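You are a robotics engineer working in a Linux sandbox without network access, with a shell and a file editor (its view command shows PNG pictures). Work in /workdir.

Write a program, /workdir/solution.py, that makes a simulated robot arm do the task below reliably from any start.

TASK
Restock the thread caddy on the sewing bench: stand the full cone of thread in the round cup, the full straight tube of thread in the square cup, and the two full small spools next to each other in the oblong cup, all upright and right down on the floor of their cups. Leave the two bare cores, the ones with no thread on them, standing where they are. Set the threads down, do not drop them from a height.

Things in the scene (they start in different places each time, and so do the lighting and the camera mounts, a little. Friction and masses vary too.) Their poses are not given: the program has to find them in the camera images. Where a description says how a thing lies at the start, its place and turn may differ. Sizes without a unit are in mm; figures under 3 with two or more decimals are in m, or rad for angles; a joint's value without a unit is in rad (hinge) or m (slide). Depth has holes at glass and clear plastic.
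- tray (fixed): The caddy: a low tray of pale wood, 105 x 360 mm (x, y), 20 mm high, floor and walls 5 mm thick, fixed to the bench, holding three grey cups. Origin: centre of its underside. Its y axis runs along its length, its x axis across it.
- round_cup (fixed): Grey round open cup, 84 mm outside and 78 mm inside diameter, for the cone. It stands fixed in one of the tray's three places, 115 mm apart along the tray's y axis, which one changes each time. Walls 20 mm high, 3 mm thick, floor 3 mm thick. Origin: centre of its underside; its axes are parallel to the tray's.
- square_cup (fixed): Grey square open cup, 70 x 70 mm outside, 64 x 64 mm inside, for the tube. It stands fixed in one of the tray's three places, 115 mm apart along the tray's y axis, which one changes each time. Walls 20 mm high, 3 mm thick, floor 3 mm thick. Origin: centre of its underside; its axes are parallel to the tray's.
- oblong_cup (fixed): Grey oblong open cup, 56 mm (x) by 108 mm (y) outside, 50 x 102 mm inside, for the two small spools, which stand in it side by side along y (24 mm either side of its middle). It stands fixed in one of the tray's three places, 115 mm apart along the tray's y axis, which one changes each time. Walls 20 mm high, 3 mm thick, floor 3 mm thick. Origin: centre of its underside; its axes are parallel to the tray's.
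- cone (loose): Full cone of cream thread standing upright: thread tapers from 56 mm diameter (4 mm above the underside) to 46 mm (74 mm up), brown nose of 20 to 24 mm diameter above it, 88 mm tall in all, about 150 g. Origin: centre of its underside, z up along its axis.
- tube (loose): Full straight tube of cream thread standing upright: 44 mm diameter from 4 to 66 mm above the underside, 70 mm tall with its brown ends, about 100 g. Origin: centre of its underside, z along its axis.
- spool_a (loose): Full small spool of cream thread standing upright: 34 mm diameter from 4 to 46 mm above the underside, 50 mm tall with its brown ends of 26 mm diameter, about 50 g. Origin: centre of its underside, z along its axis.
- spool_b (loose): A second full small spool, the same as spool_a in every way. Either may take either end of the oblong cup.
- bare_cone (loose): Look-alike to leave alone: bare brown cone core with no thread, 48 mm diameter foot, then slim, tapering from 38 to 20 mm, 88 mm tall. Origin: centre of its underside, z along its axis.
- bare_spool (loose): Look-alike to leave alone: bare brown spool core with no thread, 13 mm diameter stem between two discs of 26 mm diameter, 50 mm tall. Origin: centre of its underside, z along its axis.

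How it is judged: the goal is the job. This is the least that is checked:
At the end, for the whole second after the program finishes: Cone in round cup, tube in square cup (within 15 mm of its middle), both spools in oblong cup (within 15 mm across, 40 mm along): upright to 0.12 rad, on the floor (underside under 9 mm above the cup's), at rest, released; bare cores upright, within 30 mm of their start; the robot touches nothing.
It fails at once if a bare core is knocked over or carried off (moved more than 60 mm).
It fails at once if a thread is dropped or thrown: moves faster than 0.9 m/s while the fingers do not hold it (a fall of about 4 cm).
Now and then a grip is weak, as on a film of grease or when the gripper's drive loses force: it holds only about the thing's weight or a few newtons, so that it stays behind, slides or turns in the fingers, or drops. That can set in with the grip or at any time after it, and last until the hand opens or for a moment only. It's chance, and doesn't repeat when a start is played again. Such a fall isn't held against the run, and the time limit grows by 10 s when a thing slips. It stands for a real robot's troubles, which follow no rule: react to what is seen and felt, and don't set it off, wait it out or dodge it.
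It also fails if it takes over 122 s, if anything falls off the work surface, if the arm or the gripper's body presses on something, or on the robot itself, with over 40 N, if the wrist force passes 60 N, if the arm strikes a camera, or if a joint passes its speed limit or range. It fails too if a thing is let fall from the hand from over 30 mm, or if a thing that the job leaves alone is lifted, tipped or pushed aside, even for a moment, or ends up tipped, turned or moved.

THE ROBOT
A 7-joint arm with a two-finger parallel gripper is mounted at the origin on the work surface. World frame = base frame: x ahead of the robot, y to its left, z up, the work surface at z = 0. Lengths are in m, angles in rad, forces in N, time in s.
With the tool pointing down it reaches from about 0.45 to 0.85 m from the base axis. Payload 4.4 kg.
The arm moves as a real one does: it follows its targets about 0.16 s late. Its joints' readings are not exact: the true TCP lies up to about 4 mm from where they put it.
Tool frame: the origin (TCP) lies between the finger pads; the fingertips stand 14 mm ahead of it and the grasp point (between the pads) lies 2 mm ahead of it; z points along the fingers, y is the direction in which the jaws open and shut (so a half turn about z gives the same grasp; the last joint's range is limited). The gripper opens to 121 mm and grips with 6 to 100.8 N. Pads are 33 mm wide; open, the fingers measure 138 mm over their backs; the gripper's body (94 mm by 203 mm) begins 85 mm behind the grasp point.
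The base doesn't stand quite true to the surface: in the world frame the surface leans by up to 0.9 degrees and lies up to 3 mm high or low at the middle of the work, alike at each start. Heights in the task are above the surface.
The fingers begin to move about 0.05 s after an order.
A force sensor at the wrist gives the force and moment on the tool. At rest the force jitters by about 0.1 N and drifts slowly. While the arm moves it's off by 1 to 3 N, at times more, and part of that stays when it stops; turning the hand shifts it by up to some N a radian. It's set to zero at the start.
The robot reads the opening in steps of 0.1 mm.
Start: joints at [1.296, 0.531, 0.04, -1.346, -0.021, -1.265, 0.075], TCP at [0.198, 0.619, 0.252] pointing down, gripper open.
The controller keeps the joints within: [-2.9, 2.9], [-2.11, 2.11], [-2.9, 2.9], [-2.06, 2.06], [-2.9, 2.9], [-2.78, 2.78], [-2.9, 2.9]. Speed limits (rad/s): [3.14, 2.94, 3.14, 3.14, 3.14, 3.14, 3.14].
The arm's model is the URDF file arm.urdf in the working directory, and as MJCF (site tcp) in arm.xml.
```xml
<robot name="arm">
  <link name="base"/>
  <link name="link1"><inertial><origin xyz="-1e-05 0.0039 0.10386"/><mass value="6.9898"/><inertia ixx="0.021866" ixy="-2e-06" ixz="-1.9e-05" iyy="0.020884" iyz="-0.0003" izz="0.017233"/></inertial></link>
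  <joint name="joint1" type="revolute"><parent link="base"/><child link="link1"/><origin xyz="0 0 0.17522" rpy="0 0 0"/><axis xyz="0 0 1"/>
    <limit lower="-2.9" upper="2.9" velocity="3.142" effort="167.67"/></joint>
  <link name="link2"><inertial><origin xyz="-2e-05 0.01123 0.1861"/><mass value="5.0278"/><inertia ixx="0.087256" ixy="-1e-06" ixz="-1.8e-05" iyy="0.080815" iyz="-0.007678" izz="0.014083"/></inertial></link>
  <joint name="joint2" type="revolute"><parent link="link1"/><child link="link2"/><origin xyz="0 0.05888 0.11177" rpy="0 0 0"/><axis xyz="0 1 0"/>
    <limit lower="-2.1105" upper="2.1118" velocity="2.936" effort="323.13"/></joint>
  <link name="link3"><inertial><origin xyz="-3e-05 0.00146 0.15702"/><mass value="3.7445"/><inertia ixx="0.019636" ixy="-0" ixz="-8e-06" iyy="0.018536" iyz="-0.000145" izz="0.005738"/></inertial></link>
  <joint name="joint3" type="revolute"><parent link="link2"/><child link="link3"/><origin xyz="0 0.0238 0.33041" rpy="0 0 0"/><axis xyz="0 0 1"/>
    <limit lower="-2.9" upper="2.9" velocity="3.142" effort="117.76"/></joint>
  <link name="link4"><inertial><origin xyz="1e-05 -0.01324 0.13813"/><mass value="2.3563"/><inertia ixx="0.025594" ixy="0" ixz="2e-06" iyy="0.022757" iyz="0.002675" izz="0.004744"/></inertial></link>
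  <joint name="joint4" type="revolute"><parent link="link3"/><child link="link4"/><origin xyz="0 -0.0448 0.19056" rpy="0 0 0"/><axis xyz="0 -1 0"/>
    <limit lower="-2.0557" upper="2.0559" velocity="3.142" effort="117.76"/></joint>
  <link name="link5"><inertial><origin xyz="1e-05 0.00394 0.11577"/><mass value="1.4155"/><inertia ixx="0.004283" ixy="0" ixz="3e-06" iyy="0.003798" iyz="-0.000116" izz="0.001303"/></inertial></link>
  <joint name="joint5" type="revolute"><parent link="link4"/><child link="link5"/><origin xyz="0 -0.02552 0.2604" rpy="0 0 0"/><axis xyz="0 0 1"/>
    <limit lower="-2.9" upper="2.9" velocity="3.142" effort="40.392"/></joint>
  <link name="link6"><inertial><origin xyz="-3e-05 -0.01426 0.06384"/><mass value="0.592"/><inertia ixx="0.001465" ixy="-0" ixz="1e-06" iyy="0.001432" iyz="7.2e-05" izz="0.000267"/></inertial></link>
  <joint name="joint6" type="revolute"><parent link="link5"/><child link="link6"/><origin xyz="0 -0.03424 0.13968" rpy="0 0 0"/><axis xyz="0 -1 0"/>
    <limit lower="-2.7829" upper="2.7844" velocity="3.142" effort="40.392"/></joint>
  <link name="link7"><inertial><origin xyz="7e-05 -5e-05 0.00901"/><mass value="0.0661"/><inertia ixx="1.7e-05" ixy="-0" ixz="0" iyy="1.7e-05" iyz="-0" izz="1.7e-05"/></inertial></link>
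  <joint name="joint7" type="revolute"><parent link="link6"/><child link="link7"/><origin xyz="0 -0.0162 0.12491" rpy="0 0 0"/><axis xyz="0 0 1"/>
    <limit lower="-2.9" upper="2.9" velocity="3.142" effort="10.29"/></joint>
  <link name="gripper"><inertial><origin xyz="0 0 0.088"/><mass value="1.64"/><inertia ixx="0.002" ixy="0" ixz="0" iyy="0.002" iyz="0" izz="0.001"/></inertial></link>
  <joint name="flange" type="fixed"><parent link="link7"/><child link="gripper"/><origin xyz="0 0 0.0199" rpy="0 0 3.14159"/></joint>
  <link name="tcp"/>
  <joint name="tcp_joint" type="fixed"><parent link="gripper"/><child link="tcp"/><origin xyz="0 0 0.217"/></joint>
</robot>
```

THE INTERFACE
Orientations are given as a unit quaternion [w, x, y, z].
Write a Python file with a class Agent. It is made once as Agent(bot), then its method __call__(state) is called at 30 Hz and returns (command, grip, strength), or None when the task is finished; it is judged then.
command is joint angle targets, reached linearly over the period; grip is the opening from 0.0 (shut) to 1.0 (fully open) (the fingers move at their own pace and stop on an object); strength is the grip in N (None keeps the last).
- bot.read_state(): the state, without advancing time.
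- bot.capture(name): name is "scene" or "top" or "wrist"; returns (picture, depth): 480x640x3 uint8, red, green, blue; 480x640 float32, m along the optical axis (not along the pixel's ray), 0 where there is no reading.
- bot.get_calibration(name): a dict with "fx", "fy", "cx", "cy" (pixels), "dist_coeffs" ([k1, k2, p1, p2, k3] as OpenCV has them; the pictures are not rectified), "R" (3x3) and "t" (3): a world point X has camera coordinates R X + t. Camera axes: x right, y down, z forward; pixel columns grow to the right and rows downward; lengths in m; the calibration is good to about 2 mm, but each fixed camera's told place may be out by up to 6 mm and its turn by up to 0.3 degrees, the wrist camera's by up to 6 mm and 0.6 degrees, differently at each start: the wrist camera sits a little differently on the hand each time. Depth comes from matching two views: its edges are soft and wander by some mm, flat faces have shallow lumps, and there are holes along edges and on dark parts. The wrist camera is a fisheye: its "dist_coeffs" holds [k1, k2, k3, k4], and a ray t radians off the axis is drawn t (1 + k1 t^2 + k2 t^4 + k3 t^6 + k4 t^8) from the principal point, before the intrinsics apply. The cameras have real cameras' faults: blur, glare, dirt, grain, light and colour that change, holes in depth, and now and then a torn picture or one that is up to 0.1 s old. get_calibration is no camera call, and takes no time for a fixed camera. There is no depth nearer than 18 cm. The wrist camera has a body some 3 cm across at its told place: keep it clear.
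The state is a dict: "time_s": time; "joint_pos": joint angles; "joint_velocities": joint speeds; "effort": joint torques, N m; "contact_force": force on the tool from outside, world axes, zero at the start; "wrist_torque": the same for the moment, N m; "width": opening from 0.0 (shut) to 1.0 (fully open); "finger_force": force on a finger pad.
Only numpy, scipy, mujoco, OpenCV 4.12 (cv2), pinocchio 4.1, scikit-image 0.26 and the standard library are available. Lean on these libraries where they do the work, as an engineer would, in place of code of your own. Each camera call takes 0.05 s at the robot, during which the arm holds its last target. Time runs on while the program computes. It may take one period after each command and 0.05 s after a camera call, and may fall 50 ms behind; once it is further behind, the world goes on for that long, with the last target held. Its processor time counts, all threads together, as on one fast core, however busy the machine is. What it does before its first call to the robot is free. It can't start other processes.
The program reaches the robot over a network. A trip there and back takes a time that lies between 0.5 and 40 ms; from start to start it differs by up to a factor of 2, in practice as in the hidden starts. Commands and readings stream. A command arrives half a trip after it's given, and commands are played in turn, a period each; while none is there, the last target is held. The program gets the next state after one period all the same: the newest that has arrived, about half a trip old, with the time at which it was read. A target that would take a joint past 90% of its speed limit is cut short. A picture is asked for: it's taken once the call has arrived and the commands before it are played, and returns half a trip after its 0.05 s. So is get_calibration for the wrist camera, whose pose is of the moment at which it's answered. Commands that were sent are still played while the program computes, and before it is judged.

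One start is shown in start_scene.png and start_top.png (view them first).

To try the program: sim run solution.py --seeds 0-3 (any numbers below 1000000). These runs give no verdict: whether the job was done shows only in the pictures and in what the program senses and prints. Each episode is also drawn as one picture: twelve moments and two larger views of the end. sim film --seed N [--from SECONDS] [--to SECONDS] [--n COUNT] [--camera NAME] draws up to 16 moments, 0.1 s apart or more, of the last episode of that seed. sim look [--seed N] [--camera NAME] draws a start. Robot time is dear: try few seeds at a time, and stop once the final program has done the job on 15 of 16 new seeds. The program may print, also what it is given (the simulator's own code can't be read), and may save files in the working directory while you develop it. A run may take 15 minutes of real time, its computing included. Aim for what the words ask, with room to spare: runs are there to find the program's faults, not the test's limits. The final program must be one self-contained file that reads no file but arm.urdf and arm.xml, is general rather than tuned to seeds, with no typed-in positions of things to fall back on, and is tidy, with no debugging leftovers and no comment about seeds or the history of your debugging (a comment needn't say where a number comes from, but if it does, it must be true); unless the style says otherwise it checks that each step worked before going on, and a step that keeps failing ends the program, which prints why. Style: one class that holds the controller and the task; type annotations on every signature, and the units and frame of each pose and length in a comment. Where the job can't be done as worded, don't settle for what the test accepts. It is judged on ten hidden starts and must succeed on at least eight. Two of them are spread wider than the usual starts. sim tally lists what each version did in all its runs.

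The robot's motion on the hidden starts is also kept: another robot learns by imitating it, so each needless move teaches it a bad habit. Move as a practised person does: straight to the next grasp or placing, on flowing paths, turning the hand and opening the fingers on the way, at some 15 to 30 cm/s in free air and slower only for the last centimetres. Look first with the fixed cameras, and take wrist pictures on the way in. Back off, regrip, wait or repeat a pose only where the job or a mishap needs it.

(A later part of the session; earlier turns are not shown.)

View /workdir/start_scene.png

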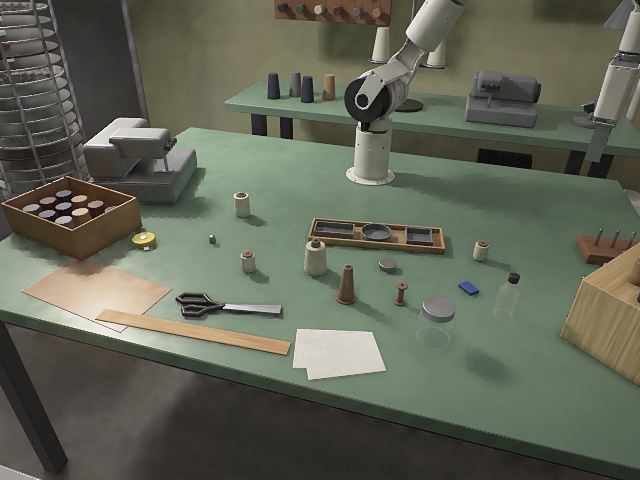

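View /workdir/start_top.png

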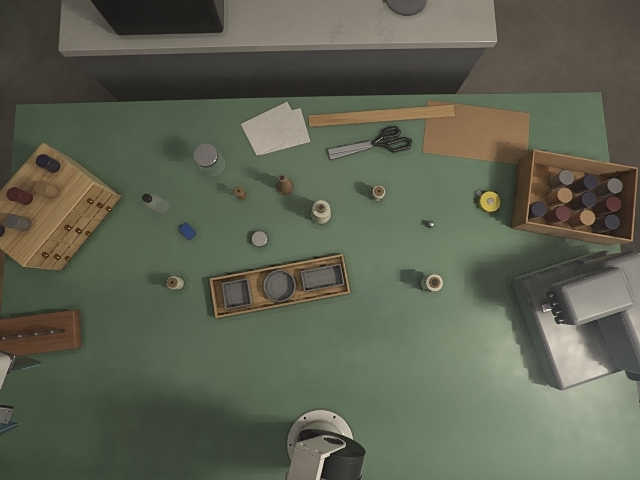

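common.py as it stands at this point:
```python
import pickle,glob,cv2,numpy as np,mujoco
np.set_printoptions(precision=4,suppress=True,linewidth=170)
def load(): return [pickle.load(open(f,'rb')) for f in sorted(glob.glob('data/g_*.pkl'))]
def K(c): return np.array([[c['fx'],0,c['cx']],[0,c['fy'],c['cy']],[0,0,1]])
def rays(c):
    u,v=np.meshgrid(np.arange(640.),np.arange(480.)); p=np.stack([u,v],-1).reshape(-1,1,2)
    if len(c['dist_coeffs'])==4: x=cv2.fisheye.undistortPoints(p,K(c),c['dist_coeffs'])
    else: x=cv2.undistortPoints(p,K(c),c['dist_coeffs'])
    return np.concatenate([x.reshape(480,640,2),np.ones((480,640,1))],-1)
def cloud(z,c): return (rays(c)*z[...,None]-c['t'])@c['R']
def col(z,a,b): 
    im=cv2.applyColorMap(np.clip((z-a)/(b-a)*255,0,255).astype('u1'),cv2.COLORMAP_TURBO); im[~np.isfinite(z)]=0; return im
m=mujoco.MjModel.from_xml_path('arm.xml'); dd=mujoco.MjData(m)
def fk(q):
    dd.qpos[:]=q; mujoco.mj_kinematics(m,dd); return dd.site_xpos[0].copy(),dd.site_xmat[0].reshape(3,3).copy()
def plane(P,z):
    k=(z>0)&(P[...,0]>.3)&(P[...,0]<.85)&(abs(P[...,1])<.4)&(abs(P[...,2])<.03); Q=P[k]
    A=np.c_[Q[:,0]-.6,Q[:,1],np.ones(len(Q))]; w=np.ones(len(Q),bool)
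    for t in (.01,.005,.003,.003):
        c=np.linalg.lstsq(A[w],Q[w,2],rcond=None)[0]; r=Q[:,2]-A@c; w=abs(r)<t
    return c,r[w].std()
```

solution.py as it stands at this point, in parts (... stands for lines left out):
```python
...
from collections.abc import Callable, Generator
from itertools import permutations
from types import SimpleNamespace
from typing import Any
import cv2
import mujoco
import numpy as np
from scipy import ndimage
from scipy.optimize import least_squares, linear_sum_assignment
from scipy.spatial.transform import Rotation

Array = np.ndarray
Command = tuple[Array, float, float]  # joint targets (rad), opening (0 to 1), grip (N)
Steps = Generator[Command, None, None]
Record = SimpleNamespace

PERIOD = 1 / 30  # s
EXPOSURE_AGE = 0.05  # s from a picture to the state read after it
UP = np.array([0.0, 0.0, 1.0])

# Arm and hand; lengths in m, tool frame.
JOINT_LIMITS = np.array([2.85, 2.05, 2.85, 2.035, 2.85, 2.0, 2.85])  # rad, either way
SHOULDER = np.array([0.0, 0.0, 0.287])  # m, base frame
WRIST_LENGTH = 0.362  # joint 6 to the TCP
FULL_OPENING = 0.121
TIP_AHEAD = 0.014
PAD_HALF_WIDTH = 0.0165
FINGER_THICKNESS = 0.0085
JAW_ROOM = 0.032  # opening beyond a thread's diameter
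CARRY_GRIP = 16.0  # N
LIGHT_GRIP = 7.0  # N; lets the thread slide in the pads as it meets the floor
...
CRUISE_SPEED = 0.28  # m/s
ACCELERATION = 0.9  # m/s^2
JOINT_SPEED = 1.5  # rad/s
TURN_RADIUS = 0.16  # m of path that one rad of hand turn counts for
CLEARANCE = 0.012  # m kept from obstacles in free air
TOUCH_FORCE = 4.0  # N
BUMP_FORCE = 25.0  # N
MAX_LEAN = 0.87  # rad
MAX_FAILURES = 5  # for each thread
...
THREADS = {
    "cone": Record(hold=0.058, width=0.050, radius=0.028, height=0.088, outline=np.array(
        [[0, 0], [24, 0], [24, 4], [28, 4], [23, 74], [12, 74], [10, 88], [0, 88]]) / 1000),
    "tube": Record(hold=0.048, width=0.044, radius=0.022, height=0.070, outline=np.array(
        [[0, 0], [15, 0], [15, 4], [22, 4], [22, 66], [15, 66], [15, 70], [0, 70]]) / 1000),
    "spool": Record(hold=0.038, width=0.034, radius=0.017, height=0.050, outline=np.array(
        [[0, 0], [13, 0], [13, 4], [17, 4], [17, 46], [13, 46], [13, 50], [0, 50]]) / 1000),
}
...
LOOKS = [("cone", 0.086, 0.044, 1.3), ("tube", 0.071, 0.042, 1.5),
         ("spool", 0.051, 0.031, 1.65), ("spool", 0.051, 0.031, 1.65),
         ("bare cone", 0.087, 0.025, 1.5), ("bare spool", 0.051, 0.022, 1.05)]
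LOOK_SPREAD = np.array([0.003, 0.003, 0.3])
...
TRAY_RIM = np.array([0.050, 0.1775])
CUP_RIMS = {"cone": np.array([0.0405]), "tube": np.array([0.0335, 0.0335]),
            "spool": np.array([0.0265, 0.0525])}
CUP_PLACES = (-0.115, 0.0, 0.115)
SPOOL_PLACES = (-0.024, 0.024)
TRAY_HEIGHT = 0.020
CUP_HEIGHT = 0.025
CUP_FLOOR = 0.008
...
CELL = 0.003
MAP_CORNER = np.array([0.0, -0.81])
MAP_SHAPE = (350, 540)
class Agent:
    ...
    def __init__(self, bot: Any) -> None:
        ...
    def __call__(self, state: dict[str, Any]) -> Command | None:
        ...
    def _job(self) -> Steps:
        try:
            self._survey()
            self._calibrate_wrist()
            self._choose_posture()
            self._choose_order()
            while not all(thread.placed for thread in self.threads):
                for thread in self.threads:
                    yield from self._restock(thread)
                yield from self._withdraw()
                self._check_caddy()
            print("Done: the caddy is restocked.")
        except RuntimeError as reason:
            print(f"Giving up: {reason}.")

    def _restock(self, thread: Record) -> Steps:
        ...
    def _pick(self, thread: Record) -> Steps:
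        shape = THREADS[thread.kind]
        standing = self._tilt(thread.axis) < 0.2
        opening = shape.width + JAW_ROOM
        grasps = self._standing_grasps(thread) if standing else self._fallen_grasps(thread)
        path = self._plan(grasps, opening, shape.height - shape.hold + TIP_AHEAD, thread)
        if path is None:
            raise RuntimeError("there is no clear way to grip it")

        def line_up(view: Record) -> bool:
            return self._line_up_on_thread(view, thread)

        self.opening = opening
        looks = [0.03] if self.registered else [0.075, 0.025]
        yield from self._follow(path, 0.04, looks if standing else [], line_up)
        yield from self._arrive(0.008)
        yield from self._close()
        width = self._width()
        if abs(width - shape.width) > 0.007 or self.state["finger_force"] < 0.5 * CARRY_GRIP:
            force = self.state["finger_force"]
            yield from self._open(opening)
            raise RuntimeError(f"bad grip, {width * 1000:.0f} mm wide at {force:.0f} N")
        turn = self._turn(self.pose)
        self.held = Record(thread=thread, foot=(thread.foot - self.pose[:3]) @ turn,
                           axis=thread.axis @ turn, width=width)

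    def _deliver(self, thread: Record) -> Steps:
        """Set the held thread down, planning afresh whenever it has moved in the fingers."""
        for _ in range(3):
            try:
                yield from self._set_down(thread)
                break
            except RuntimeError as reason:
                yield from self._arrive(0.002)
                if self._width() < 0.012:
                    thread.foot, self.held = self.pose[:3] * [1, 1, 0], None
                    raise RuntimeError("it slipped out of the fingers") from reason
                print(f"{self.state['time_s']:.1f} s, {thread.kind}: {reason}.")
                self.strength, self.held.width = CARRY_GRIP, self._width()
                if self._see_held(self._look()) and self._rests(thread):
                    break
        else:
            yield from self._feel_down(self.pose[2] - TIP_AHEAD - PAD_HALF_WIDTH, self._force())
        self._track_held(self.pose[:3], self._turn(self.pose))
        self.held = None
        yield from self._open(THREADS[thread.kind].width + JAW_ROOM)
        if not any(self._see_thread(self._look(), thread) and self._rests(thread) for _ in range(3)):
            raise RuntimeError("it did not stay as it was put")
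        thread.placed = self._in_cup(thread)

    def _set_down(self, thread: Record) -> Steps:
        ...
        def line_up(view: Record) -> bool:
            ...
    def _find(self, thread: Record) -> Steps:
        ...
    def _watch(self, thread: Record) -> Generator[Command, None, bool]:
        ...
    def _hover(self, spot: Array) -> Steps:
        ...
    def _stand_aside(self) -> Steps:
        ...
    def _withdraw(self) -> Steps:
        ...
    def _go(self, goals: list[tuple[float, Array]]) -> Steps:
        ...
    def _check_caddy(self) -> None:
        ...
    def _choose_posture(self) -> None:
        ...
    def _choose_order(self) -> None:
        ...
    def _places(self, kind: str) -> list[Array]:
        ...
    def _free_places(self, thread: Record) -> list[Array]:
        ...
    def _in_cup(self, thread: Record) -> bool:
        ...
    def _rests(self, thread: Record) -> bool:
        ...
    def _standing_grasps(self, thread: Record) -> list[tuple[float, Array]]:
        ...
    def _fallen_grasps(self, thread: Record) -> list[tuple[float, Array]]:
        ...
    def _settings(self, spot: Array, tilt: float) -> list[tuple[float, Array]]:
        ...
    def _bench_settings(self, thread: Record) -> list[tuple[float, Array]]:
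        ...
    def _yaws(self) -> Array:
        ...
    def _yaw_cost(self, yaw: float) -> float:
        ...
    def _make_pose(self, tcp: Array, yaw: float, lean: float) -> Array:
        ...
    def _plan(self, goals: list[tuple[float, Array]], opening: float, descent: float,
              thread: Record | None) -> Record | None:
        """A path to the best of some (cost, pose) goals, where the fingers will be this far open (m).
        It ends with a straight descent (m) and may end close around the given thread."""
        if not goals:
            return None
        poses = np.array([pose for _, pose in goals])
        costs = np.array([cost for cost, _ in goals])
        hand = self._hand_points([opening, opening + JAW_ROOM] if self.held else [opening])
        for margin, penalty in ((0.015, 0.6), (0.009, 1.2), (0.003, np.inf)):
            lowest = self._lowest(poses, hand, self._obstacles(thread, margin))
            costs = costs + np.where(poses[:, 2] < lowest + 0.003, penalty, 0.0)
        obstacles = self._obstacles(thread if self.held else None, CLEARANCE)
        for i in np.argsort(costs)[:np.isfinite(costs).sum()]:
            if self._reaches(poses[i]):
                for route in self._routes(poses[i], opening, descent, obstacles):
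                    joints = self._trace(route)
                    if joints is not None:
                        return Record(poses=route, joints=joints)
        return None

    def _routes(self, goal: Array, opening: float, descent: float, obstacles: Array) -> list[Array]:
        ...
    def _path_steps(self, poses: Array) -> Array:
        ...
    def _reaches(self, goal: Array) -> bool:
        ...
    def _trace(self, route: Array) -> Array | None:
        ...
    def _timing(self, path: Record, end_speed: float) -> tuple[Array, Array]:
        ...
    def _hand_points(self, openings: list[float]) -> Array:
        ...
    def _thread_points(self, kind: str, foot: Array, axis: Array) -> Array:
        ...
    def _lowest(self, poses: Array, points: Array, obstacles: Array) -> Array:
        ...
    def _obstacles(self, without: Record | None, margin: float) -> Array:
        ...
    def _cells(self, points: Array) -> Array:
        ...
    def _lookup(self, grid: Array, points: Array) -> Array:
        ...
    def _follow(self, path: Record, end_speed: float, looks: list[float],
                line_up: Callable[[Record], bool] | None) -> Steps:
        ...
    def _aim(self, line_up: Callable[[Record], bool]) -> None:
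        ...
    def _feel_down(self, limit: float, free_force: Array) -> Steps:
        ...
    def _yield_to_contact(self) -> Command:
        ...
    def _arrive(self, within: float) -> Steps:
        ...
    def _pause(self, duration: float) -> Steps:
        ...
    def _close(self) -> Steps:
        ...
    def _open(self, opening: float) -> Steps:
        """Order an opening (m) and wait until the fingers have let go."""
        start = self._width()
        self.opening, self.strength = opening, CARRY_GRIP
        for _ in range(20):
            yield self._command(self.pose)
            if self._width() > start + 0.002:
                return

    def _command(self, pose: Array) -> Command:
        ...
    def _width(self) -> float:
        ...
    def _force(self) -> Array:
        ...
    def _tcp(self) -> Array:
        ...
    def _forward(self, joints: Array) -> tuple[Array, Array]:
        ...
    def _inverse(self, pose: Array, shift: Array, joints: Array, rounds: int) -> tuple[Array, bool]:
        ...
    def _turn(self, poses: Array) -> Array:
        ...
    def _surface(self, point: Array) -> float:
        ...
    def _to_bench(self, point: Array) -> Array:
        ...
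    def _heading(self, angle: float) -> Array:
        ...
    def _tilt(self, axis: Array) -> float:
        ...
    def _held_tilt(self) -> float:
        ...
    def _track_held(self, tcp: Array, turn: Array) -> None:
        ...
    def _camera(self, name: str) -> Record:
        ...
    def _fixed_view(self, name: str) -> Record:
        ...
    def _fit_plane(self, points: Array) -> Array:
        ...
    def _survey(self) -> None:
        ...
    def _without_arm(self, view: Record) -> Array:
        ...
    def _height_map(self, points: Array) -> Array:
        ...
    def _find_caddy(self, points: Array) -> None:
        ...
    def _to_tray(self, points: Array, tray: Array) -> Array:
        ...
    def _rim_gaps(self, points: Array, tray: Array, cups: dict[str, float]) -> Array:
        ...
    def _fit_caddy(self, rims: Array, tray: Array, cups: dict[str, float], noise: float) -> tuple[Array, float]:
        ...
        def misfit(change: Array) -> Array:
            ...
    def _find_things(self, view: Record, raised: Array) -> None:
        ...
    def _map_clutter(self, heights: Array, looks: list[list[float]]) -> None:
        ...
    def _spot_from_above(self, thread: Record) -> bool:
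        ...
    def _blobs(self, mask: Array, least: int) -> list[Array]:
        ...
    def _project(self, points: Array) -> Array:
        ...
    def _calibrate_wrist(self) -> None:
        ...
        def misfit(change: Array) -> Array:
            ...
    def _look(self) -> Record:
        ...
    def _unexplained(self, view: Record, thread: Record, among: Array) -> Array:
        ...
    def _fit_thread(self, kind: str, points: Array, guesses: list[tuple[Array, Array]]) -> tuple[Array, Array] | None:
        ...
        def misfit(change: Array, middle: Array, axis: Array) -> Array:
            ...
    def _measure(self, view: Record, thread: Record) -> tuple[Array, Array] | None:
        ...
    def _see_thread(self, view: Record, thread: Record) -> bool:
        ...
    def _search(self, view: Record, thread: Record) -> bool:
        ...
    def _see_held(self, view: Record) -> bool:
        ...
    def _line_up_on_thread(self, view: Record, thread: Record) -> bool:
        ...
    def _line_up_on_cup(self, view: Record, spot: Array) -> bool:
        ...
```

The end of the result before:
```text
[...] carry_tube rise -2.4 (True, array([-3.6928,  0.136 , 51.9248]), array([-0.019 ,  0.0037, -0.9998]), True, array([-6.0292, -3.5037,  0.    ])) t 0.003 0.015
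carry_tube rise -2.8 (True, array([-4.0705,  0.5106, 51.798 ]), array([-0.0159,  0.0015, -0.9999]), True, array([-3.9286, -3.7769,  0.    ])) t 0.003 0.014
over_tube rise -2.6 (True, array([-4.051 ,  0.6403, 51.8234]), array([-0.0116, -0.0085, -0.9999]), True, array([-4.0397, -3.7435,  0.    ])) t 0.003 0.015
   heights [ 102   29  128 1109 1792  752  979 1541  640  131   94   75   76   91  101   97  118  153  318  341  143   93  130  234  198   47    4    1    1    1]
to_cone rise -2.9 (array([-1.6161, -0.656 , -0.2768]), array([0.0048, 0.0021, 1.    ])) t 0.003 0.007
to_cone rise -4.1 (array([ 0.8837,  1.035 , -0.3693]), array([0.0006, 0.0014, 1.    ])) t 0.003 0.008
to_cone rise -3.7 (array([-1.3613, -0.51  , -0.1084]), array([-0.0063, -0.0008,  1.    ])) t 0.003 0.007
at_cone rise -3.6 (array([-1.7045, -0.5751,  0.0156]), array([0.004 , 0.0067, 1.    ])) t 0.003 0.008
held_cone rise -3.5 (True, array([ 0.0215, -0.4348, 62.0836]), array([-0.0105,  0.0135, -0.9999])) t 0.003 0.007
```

```bash
cd /workdir; sed -i 's/^EXPOSURE_AGE = 0.05 /EXPOSURE_AGE = 0.054 /' solution.py; cat > dbg.py <<'E'
import sys, pickle, time, traceback, numpy as np
sys.path.insert(0,'/workdir')
import solution as S
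np.set_printoptions(precision=3,suppress=True,linewidth=170)
class Tap:
    def __init__(s,bot): s.b=bot; s.calls=[]
    def read_state(s): r=s.b.read_state(); s.calls.append(('state',r)); return r
    def capture(s,n): r=s.b.capture(n); s.calls.append((n,r)); return r
    def get_calibration(s,n): r=s.b.get_calibration(n); s.calls.append(('cal',r)); return r
class Agent(S.Agent):
    def __init__(s,bot):
        s.log=[]; s.name='data/e%d'%(time.time_ns()//10**6); super().__init__(Tap(bot))
    def __call__(s,st):
        s.bot.calls.append(('tick',st))
        try: r=super().__call__(st)
        except Exception: traceback.print_exc(); r=None
        s.log.append((st,s.joints.copy(),s.pose.copy(),s.opening,s.strength,s.shift.copy()))
        if r is None:
            c=s.bot.calls; pics=[i for i,x in enumerate(c) if x[0] in('top','scene','wrist')]
            for i in pics: pickle.dump(c[i][1],open(s.name+'_%d.pic'%i,'wb')); c[i]=(c[i][0],None)
            pickle.dump((s.log,c),open(s.name+'.log','wb')); print(s.name,len(pics),'pictures')
        return r
    def _aim(s,f):
        a=s.shift.copy(); n=len(s.bot.calls); super()._aim(f)
        print('  %.1f aim'%s.state['time_s'],'n',(len(s.bot.calls)-n)//3,'dshift',((s.shift-a)*1e3).round(1),'nudge',(s.nudge*1e3).round(1), ('tilt %.2f w %.1f'%(s._held_tilt(),s._width()*1e3)) if s.held else '')
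    def _deliver(s,t):
        yield from super()._deliver(t)
        print('  %.1f put'%s.state['time_s'],t.kind,t.placed,'off',((t.foot-s._free_places(t)[0])*1e3).round(1),'tilt %.3f'%s._tilt(t.axis))
    def _watch(s,t):
        r=yield from super()._watch(t); print('  %.1f watch'%s.state['time_s'],r,t.foot,t.axis); return r
E
sim run dbg.py --seeds 1-1
```

```text
seed 1: ran (22.2 s, 0.19 s of it while the program computed)
  peaks (forces smoothed over 0.04 s; joint_speed as a share of its limit): {'wrist_N': 17.11, 'joint_speed': 0.32}
  printed:
      2.1 aim n 1 dshift [ 8.8 -3.2 -4.9] nudge [0. 0. 0.] 
      2.5 aim n 1 dshift [-0.9  1.2  1.3] nudge [0. 0. 0.] 
      5.2 aim n 1 dshift [-0.9 -3.6  0.8] nudge [-0.3 -0.2  0.8] tilt -0.01 w 48.9
      6.3 put cone True off [-0.7  0.   0.2] tilt 0.011
      7.6 aim n 1 dshift [ 2.3 -4.4  0.9] nudge [0. 0. 0.] 
      9.9 aim n 1 dshift [-2.   4.7 -1.4] nudge [-0.2 -0.5  0.7] tilt -0.01 w 43.6
      11.1 put tube True off [ 0.3 -0.7  0.1] tilt 0.014
      12.3 aim n 1 dshift [-0.5  0.5 -0.6] nudge [0. 0. 0.] 
      14.8 aim n 1 dshift [ 0.6 -1.6  1. ] nudge [-0.1 -1.5  0.8] tilt -0.00 w 33.5
      15.8 put spool True off [-0.4 -0.2  0.2] tilt 0.006
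      16.9 aim n 1 dshift [ 2.  -2.8 -0.1] nudge [0. 0. 0.] 
      18.7 aim n 1 dshift [-1.5  2.2  0.2] nudge [0.2 0.2 1. ] tilt 0.00 w 33.5
      19.8 put spool True off [0.1 0.2 0.1] tilt 0.014
    Done: the caddy is restocked.
    data/e1799213734093 17 pictures
seed 1 drawn, picture: /workdir/pics/film_12_1.png
1 run
```

View /workdir/pics/film_12_1.png

```bash
cd /workdir; python -c "import matplotlib" ; cat > plot.py <<'E'
from common import *
import sys
f=sys.argv[1] if len(sys.argv)>1 and sys.argv[1]!='-' else sorted(glob.glob('data/e*.log'))[-1]
log,c=pickle.load(open(f,'rb'))
t=np.array([l[0]['time_s'] for l in log]); P=np.array([fk(l[0]['joint_pos'])[0] for l in log]); C=np.array([fk(l[1])[0] for l in log])
v=np.array([np.linalg.norm(fk(l[0]['joint_pos']+.01*l[0]['joint_velocities'])[0]-p)*100 for l,p in zip(log,P)])
F=np.array([l[0]['contact_force'] for l in log]); w=np.array([l[0]['width']*121 for l in log]); ff=np.array([l[0]['finger_force'] for l in log]); Q=np.array([l[0]['joint_pos'] for l in log])
t0,t1=(float(sys.argv[2]),float(sys.argv[3])) if len(sys.argv)>2 else (0,t[-1])
im=np.full((1250,1800,3),255,'u1'); cols=[(200,0,0),(0,0,200),(0,140,0),(0,140,200),(140,0,140),(90,90,90),(200,200,0)]
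for k,(name,ys,lo,hi) in enumerate([('z',[P[:,2],C[:,2]],0,.26),('speed',[v],0,.35),('F',list(F.T),-10,25),('w,ff',[w,ff],0,90),('q',list(Q.T),-3,3)]):
    cv2.rectangle(im,(0,k*250),(1799,k*250+249),(0,0,0)); cv2.putText(im,'%s %g..%g'%(name,lo,hi),(5,k*250+15),0,.5,(0,0,0))
    for y,cc in zip(ys,cols): cv2.polylines(im,[np.c_[(t-t0)/(t1-t0)*1800,k*250+250-(y-lo)/(hi-lo)*250].astype('i4')],False,cc,1,cv2.LINE_AA)
for s in range(int(t0),int(t1)+1): x=int((s-t0)/(t1-t0)*1800); cv2.line(im,(x,0),(x,1250),(220,220,220)); cv2.putText(im,str(s),(x,1245),0,.4,(0,0,0))
cv2.imwrite('a.png',im)
E
python plot.py
```

View /workdir/a.png

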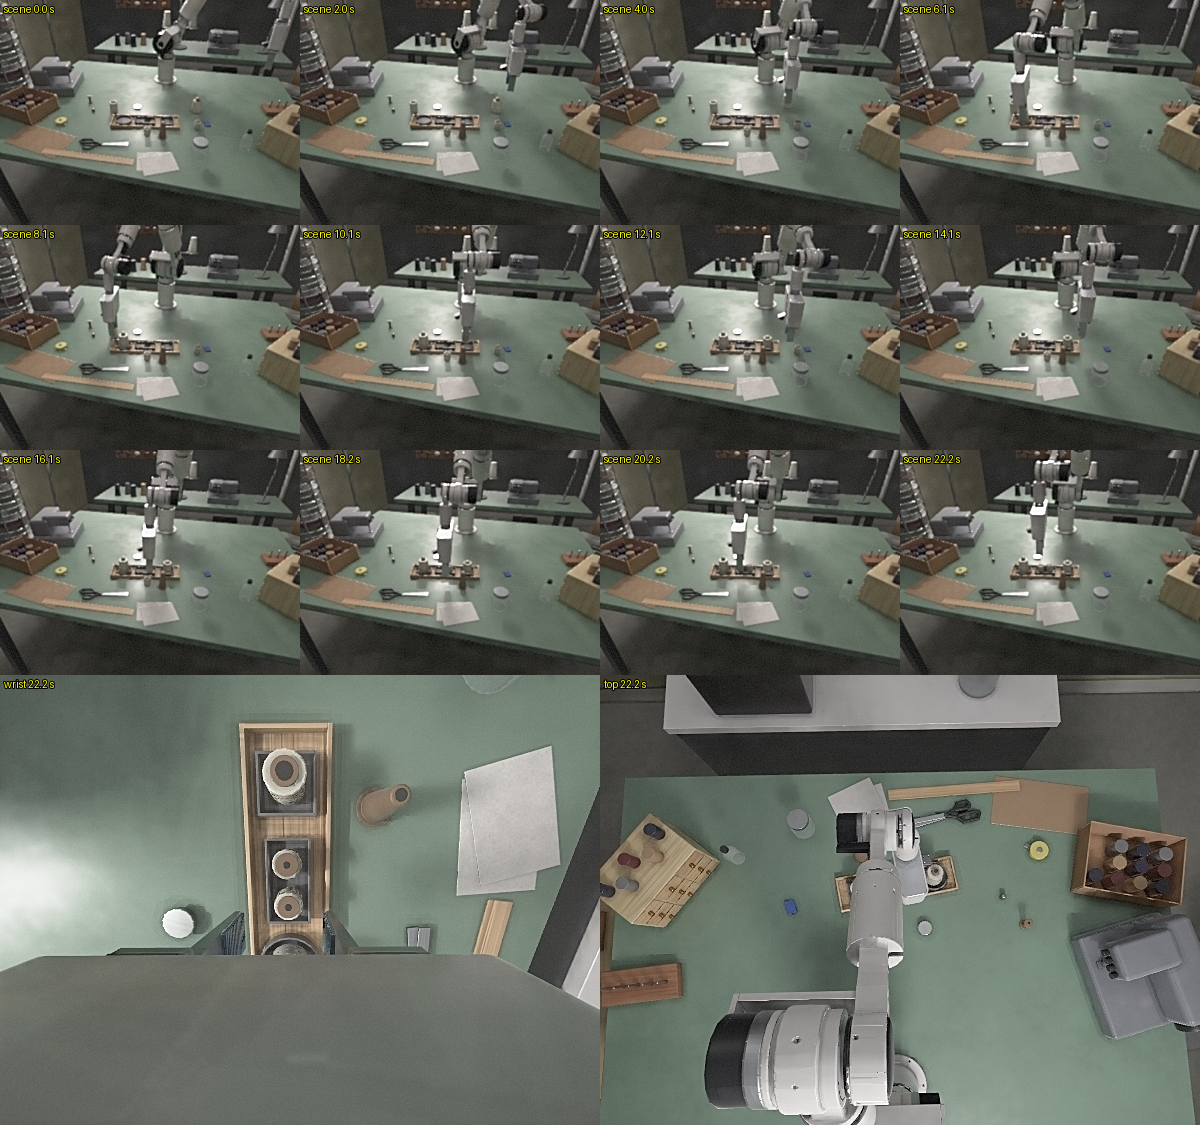

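```text
Traceback (most recent call last):
  File "<string>", line 1, in <module>
    import matplotlib
ModuleNotFoundError: No module named 'matplotlib'
```

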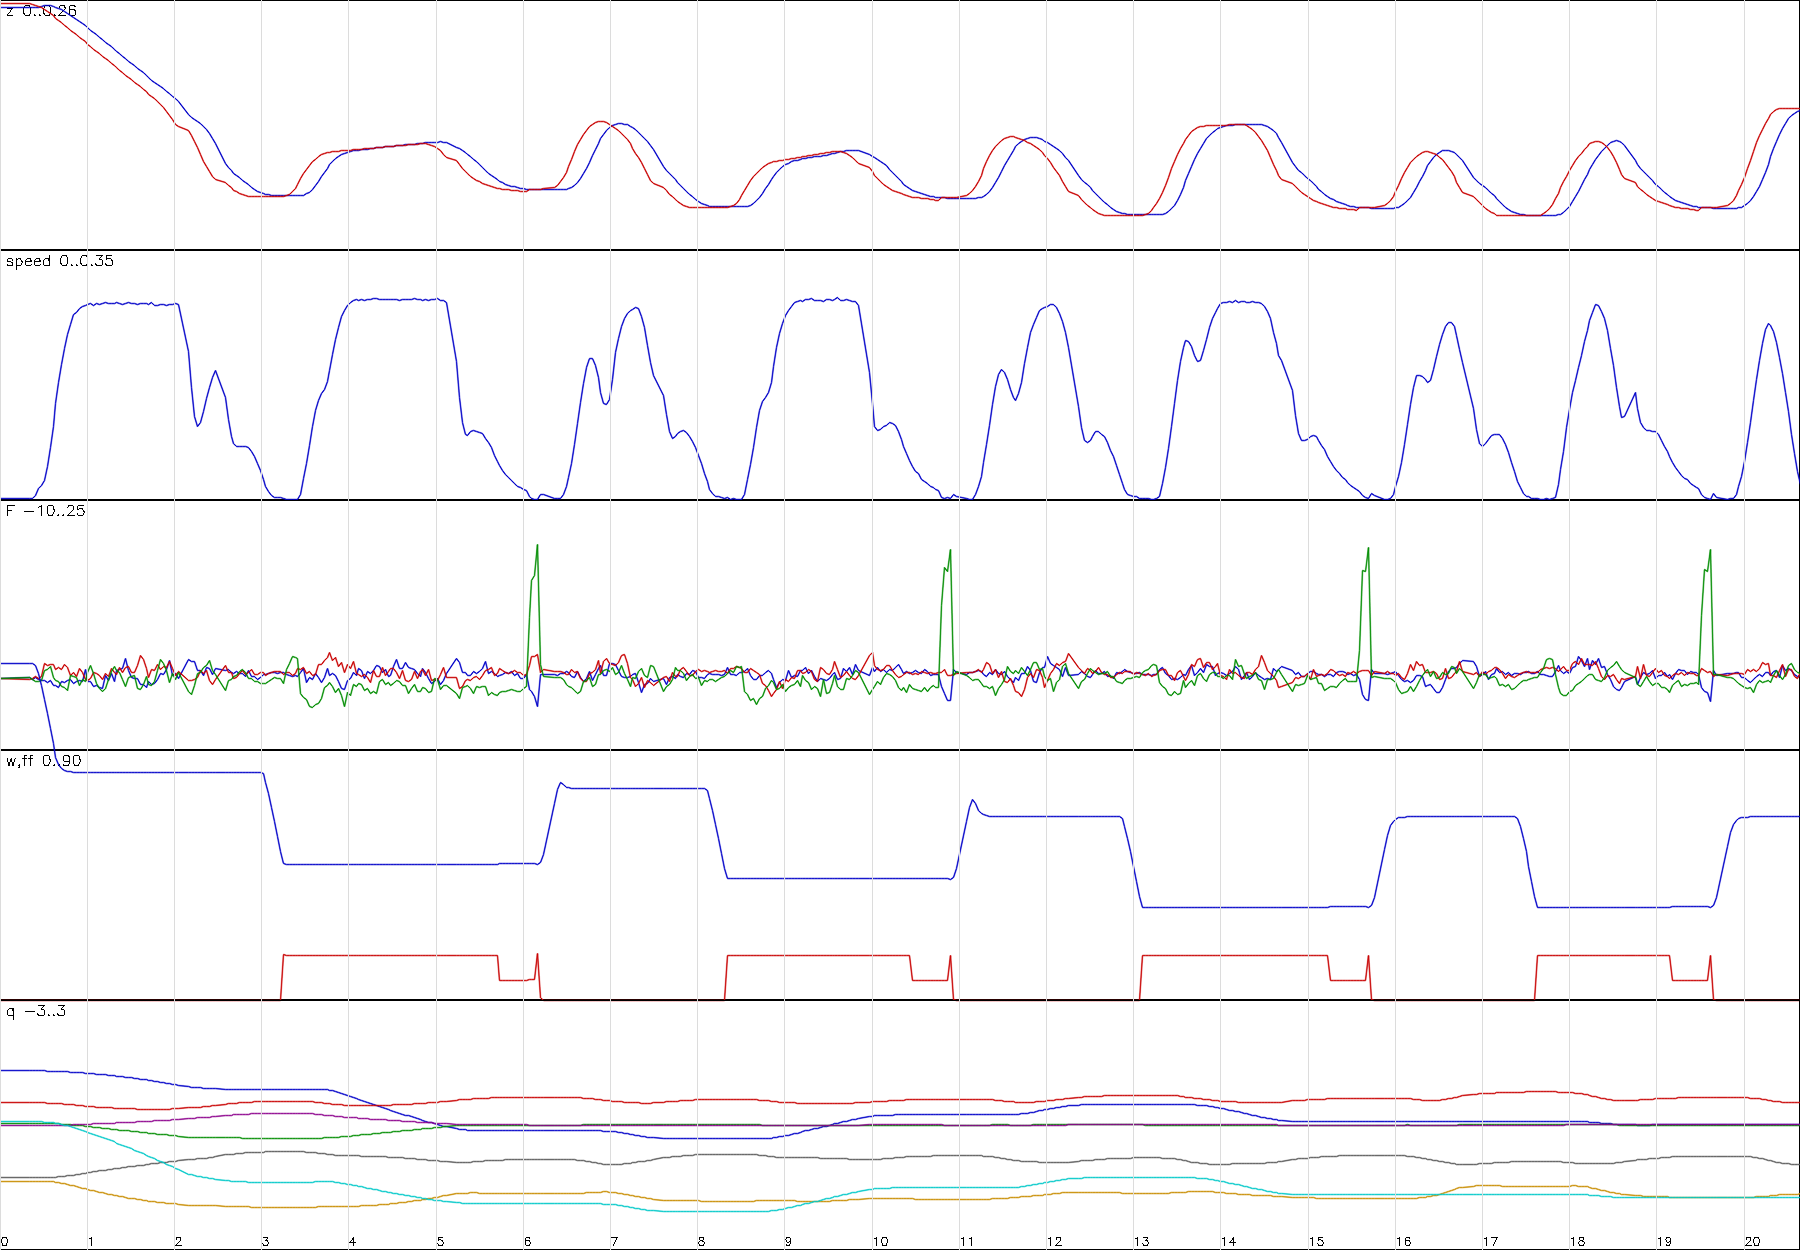

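```bash
cd /workdir; python - <<'E'
s=open('solution.py').read()
s=s.replace('''            self._survey()
            self._calibrate''','''            self._survey()
            self.pose[:3] = self._tcp()
            self._calibrate''')
s=s.replace('''        yield from self._open(THREADS[thread.kind].width + JAW_ROOM)
        if not any''','''        yield from self._open(THREADS[thread.kind].width + JAW_ROOM / 2)
        if not any''')
s=s.replace("[opening, opening + JAW_ROOM] if self.held","[opening, opening + JAW_ROOM / 2] if self.held")
s=s.replace('''        self.opening, self.strength = opening, CARRY_GRIP
        for _ in range(20):
            yield self._command(self.pose)
            if self._width() > start + 0.002:
                return
''','''        self.opening = opening
        for _ in range(20):
            yield self._command(self.pose)
            if self._width() > start + 0.002:
                break
        self.strength = CARRY_GRIP
''')
open('solution.py','w').write(s)
E
sim run dbg.py --seeds 2-5
```

```text
seed 2: ran (33.03 s, 0.42 s of it while the program computed)
  peaks (forces smoothed over 0.04 s; joint_speed as a share of its limit): {'wrist_N': 15.1, 'joint_speed': 0.34}
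  printed:
      2.2 aim n 2 dshift [-3.9  0.7 -3.4] nudge [0. 0. 0.] 
      2.5 aim n 1 dshift [ 0.  -1.1 -1.5] nudge [0. 0. 0.] 
      4.6 aim n 1 dshift [-0.1 -1.   1.1] nudge [ 0.4 -0.4 -0.9] tilt -0.01 w 33.4
      5.7 put spool True off [0.4 0.1 0.1] tilt 0.008
      7.0 aim n 1 dshift [ 4.3  0.7 -1.1] nudge [0. 0. 0.] 
      8.8 aim n 1 dshift [-3.8 -0.3  0.7] nudge [-0.3 -0.5  0.5] tilt -0.01 w 48.9
      9.9 put cone True off [-0.4 -0.2  0.1] tilt 0.002
      11.4 aim n 1 dshift [ 0.9 -1.5 -1.3] nudge [0. 0. 0.] 
    13.1 s, spool: it slipped out of the fingers.
      13.6 watch False [ 0.55  -0.092  0.   ] [ 0.001 -0.002  1.   ]
      17.5 watch False [0.263 0.793 0.   ] [ 0.001 -0.002  1.   ]
      22.0 watch True [ 0.551 -0.093  0.   ] [-0.042  0.013  0.999]
      22.7 aim n 1 dshift [-0.1  0.   1.3] nudge [0. 0. 0.] 
      24.5 aim n 1 dshift [-2.3  1.9  0.1] nudge [ 1.2 -1.6  0.8] tilt -0.00 w 33.4
      25.5 put spool True off [-0.2 -0.7  0.3] tilt 0.010
      26.9 aim n 1 dshift [ 4.6 -3.5 -0.7] nudge [0. 0. 0.] 
      29.5 aim n 1 dshift [-3.9  3.1  0.4] nudge [0.5 0.3 0.5] tilt -0.00 w 43.3
      30.6 put tube True off [ 0.1 -0.5  0.4] tilt 0.007
    Done: the caddy is restocked.
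    data/e1799213786434 26 pictures
seed 3: ran (24.16 s, 0.19 s of it while the program computed)
  peaks (forces smoothed over 0.04 s; joint_speed as a share of its limit): {'wrist_N': 15.45, 'joint_speed': 0.32}
  printed:
      2.3 aim n 3 dshift [ 2.1  5.2 -1.8] nudge [0. 0. 0.] 
      2.6 aim n 1 dshift [ 0.5 -1.  -0.3] nudge [0. 0. 0.] 
      5.4 aim n 1 dshift [-4.2 -0.8 -1.3] nudge [-0.2  0.1  0.8] tilt -0.00 w 33.5
      6.5 put spool True off [ 0.2  0.3 -0.2] tilt 0.011
      8.4 aim n 1 dshift [ 1.9 -5.2 -0.5] nudge [0. 0. 0.] 
      11.0 aim n 1 dshift [-1.5  3.1  0.4] nudge [-0.6 -0.4  0.9] tilt -0.01 w 33.4
      12.1 put spool True off [-0.2 -0.1  0. ] tilt 0.013
      13.4 aim n 1 dshift [ 2.9 -3.8 -0.9] nudge [0. 0. 0.] 
      16.4 aim n 1 dshift [-3.   4.2  1.9] nudge [ 0.4 -0.5  1.3] tilt -0.01 w 48.7
      17.5 put cone True off [ 0.4 -0.5 -0.2] tilt 0.005
      18.8 aim n 1 dshift [ 3.1  0.7 -0.3] nudge [0. 0. 0.] 
      20.7 aim n 1 dshift [-2.6  0.5 -0.3] nudge [ 0.4 -0.8  1.4] tilt -0.00 w 43.5
      21.8 put tube True off [ 0.4  0.3 -0. ] tilt 0.002
    Done: the caddy is restocked.
    data/e1799213786428 19 pictures
seed 4: ran (23.61 s, 0.12 s of it while the program computed)
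  peaks (forces smoothed over 0.04 s; joint_speed as a share of its limit): {'wrist_N': 17.27, 'joint_speed': 0.27}
  printed:
      2.3 aim n 3 dshift [-1.4 -1.  -3.1] nudge [0. 0. 0.] 
      2.6 aim n 1 dshift [ 1.3 -0.5 -0.1] nudge [0. 0. 0.] 
      4.6 aim n 1 dshift [ 1.5 -2.2  0.6] nudge [0.5 0.5 0.9] tilt -0.01 w 33.5
      5.7 put spool True off [-0.2  0.2 -0.2] tilt 0.007
      6.9 aim n 1 dshift [ 4.3  0.9 -0.3] nudge [0. 0. 0.] 
      8.9 aim n 1 dshift [-2.5 -1.4  0.7] nudge [ 0.2 -0.4  1.1] tilt -0.01 w 48.8
      10.0 put cone True off [ 0.3 -0.3 -0.1] tilt 0.004
      11.3 aim n 1 dshift [ 0.5 -0.5  0.6] nudge [0. 0. 0.] 
      13.8 aim n 1 dshift [-1.7 -0.2 -0.5] nudge [0.  0.7 1.1] tilt -0.00 w 33.4
      14.9 put spool True off [ 0.1 -0.4  0. ] tilt 0.014
      17.0 aim n 1 dshift [ 5.7 -2.  -0.3] nudge [0. 0. 0.] 
      20.1 aim n 2 dshift [-6.6  2.2 -0.3] nudge [0.  0.1 1.3] tilt -0.00 w 43.6
      21.3 put tube True off [ 0.5 -0.6 -0. ] tilt 0.007
    Done: the caddy is restocked.
    data/e1799213786428 20 pictures
seed 5: ran (21.99 s, 0.17 s of it while the program computed)
  peaks (forces smoothed over 0.04 s; joint_speed as a share of its limit): {'wrist_N': 13.43, 'joint_speed': 0.25}
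  printed:
      2.2 aim n 1 dshift [-1.5  2.7 -3.5] nudge [0. 0. 0.] 
      2.5 aim n 1 dshift [ 0.6 -0.1 -0.1] nudge [0. 0. 0.] 
      4.8 aim n 1 dshift [-0.6 -2.5  0. ] nudge [-0.1 -0.2  1.5] tilt -0.01 w 33.5
      5.9 put spool True off [-0.3 -0.3 -0.1] tilt 0.014
      7.0 aim n 1 dshift [2.7 2.9 0.6] nudge [0. 0. 0.] 
      8.7 aim n 1 dshift [-2.8 -3.5 -0.5] nudge [-0.4  0.4  1.8] tilt -0.01 w 33.4
      9.8 put spool True off [ 0.  -0.6 -0.1] tilt 0.012
      11.2 aim n 1 dshift [1.6 6.7 0.2] nudge [0. 0. 0.] 
      13.7 aim n 2 dshift [-1.2 -7.8 -0.3] nudge [ 0.6 -0.9  1.3] tilt -0.01 w 48.8
      14.8 put cone True off [ 0.6  0.1 -0.3] tilt 0.006
      16.6 aim n 1 dshift [5.6 0.5 0.3] nudge [0. 0. 0.] 
      18.5 aim n 1 dshift [-3.5  1.5 -0.2] nudge [ 0.2 -0.8  1.3] tilt -0.01 w 43.4
      19.6 put tube True off [ 0.8 -0.8 -0.1] tilt 0.017
    Done: the caddy is restocked.
    data/e1799213786466 18 pictures
seed 2 drawn, picture: /workdir/pics/film_16_2.png
seed 3 drawn, picture: /workdir/pics/film_16_3.png
seed 4 drawn, picture: /workdir/pics/film_16_4.png
seed 5 drawn, picture: /workdir/pics/film_16_5.png
4 run
```

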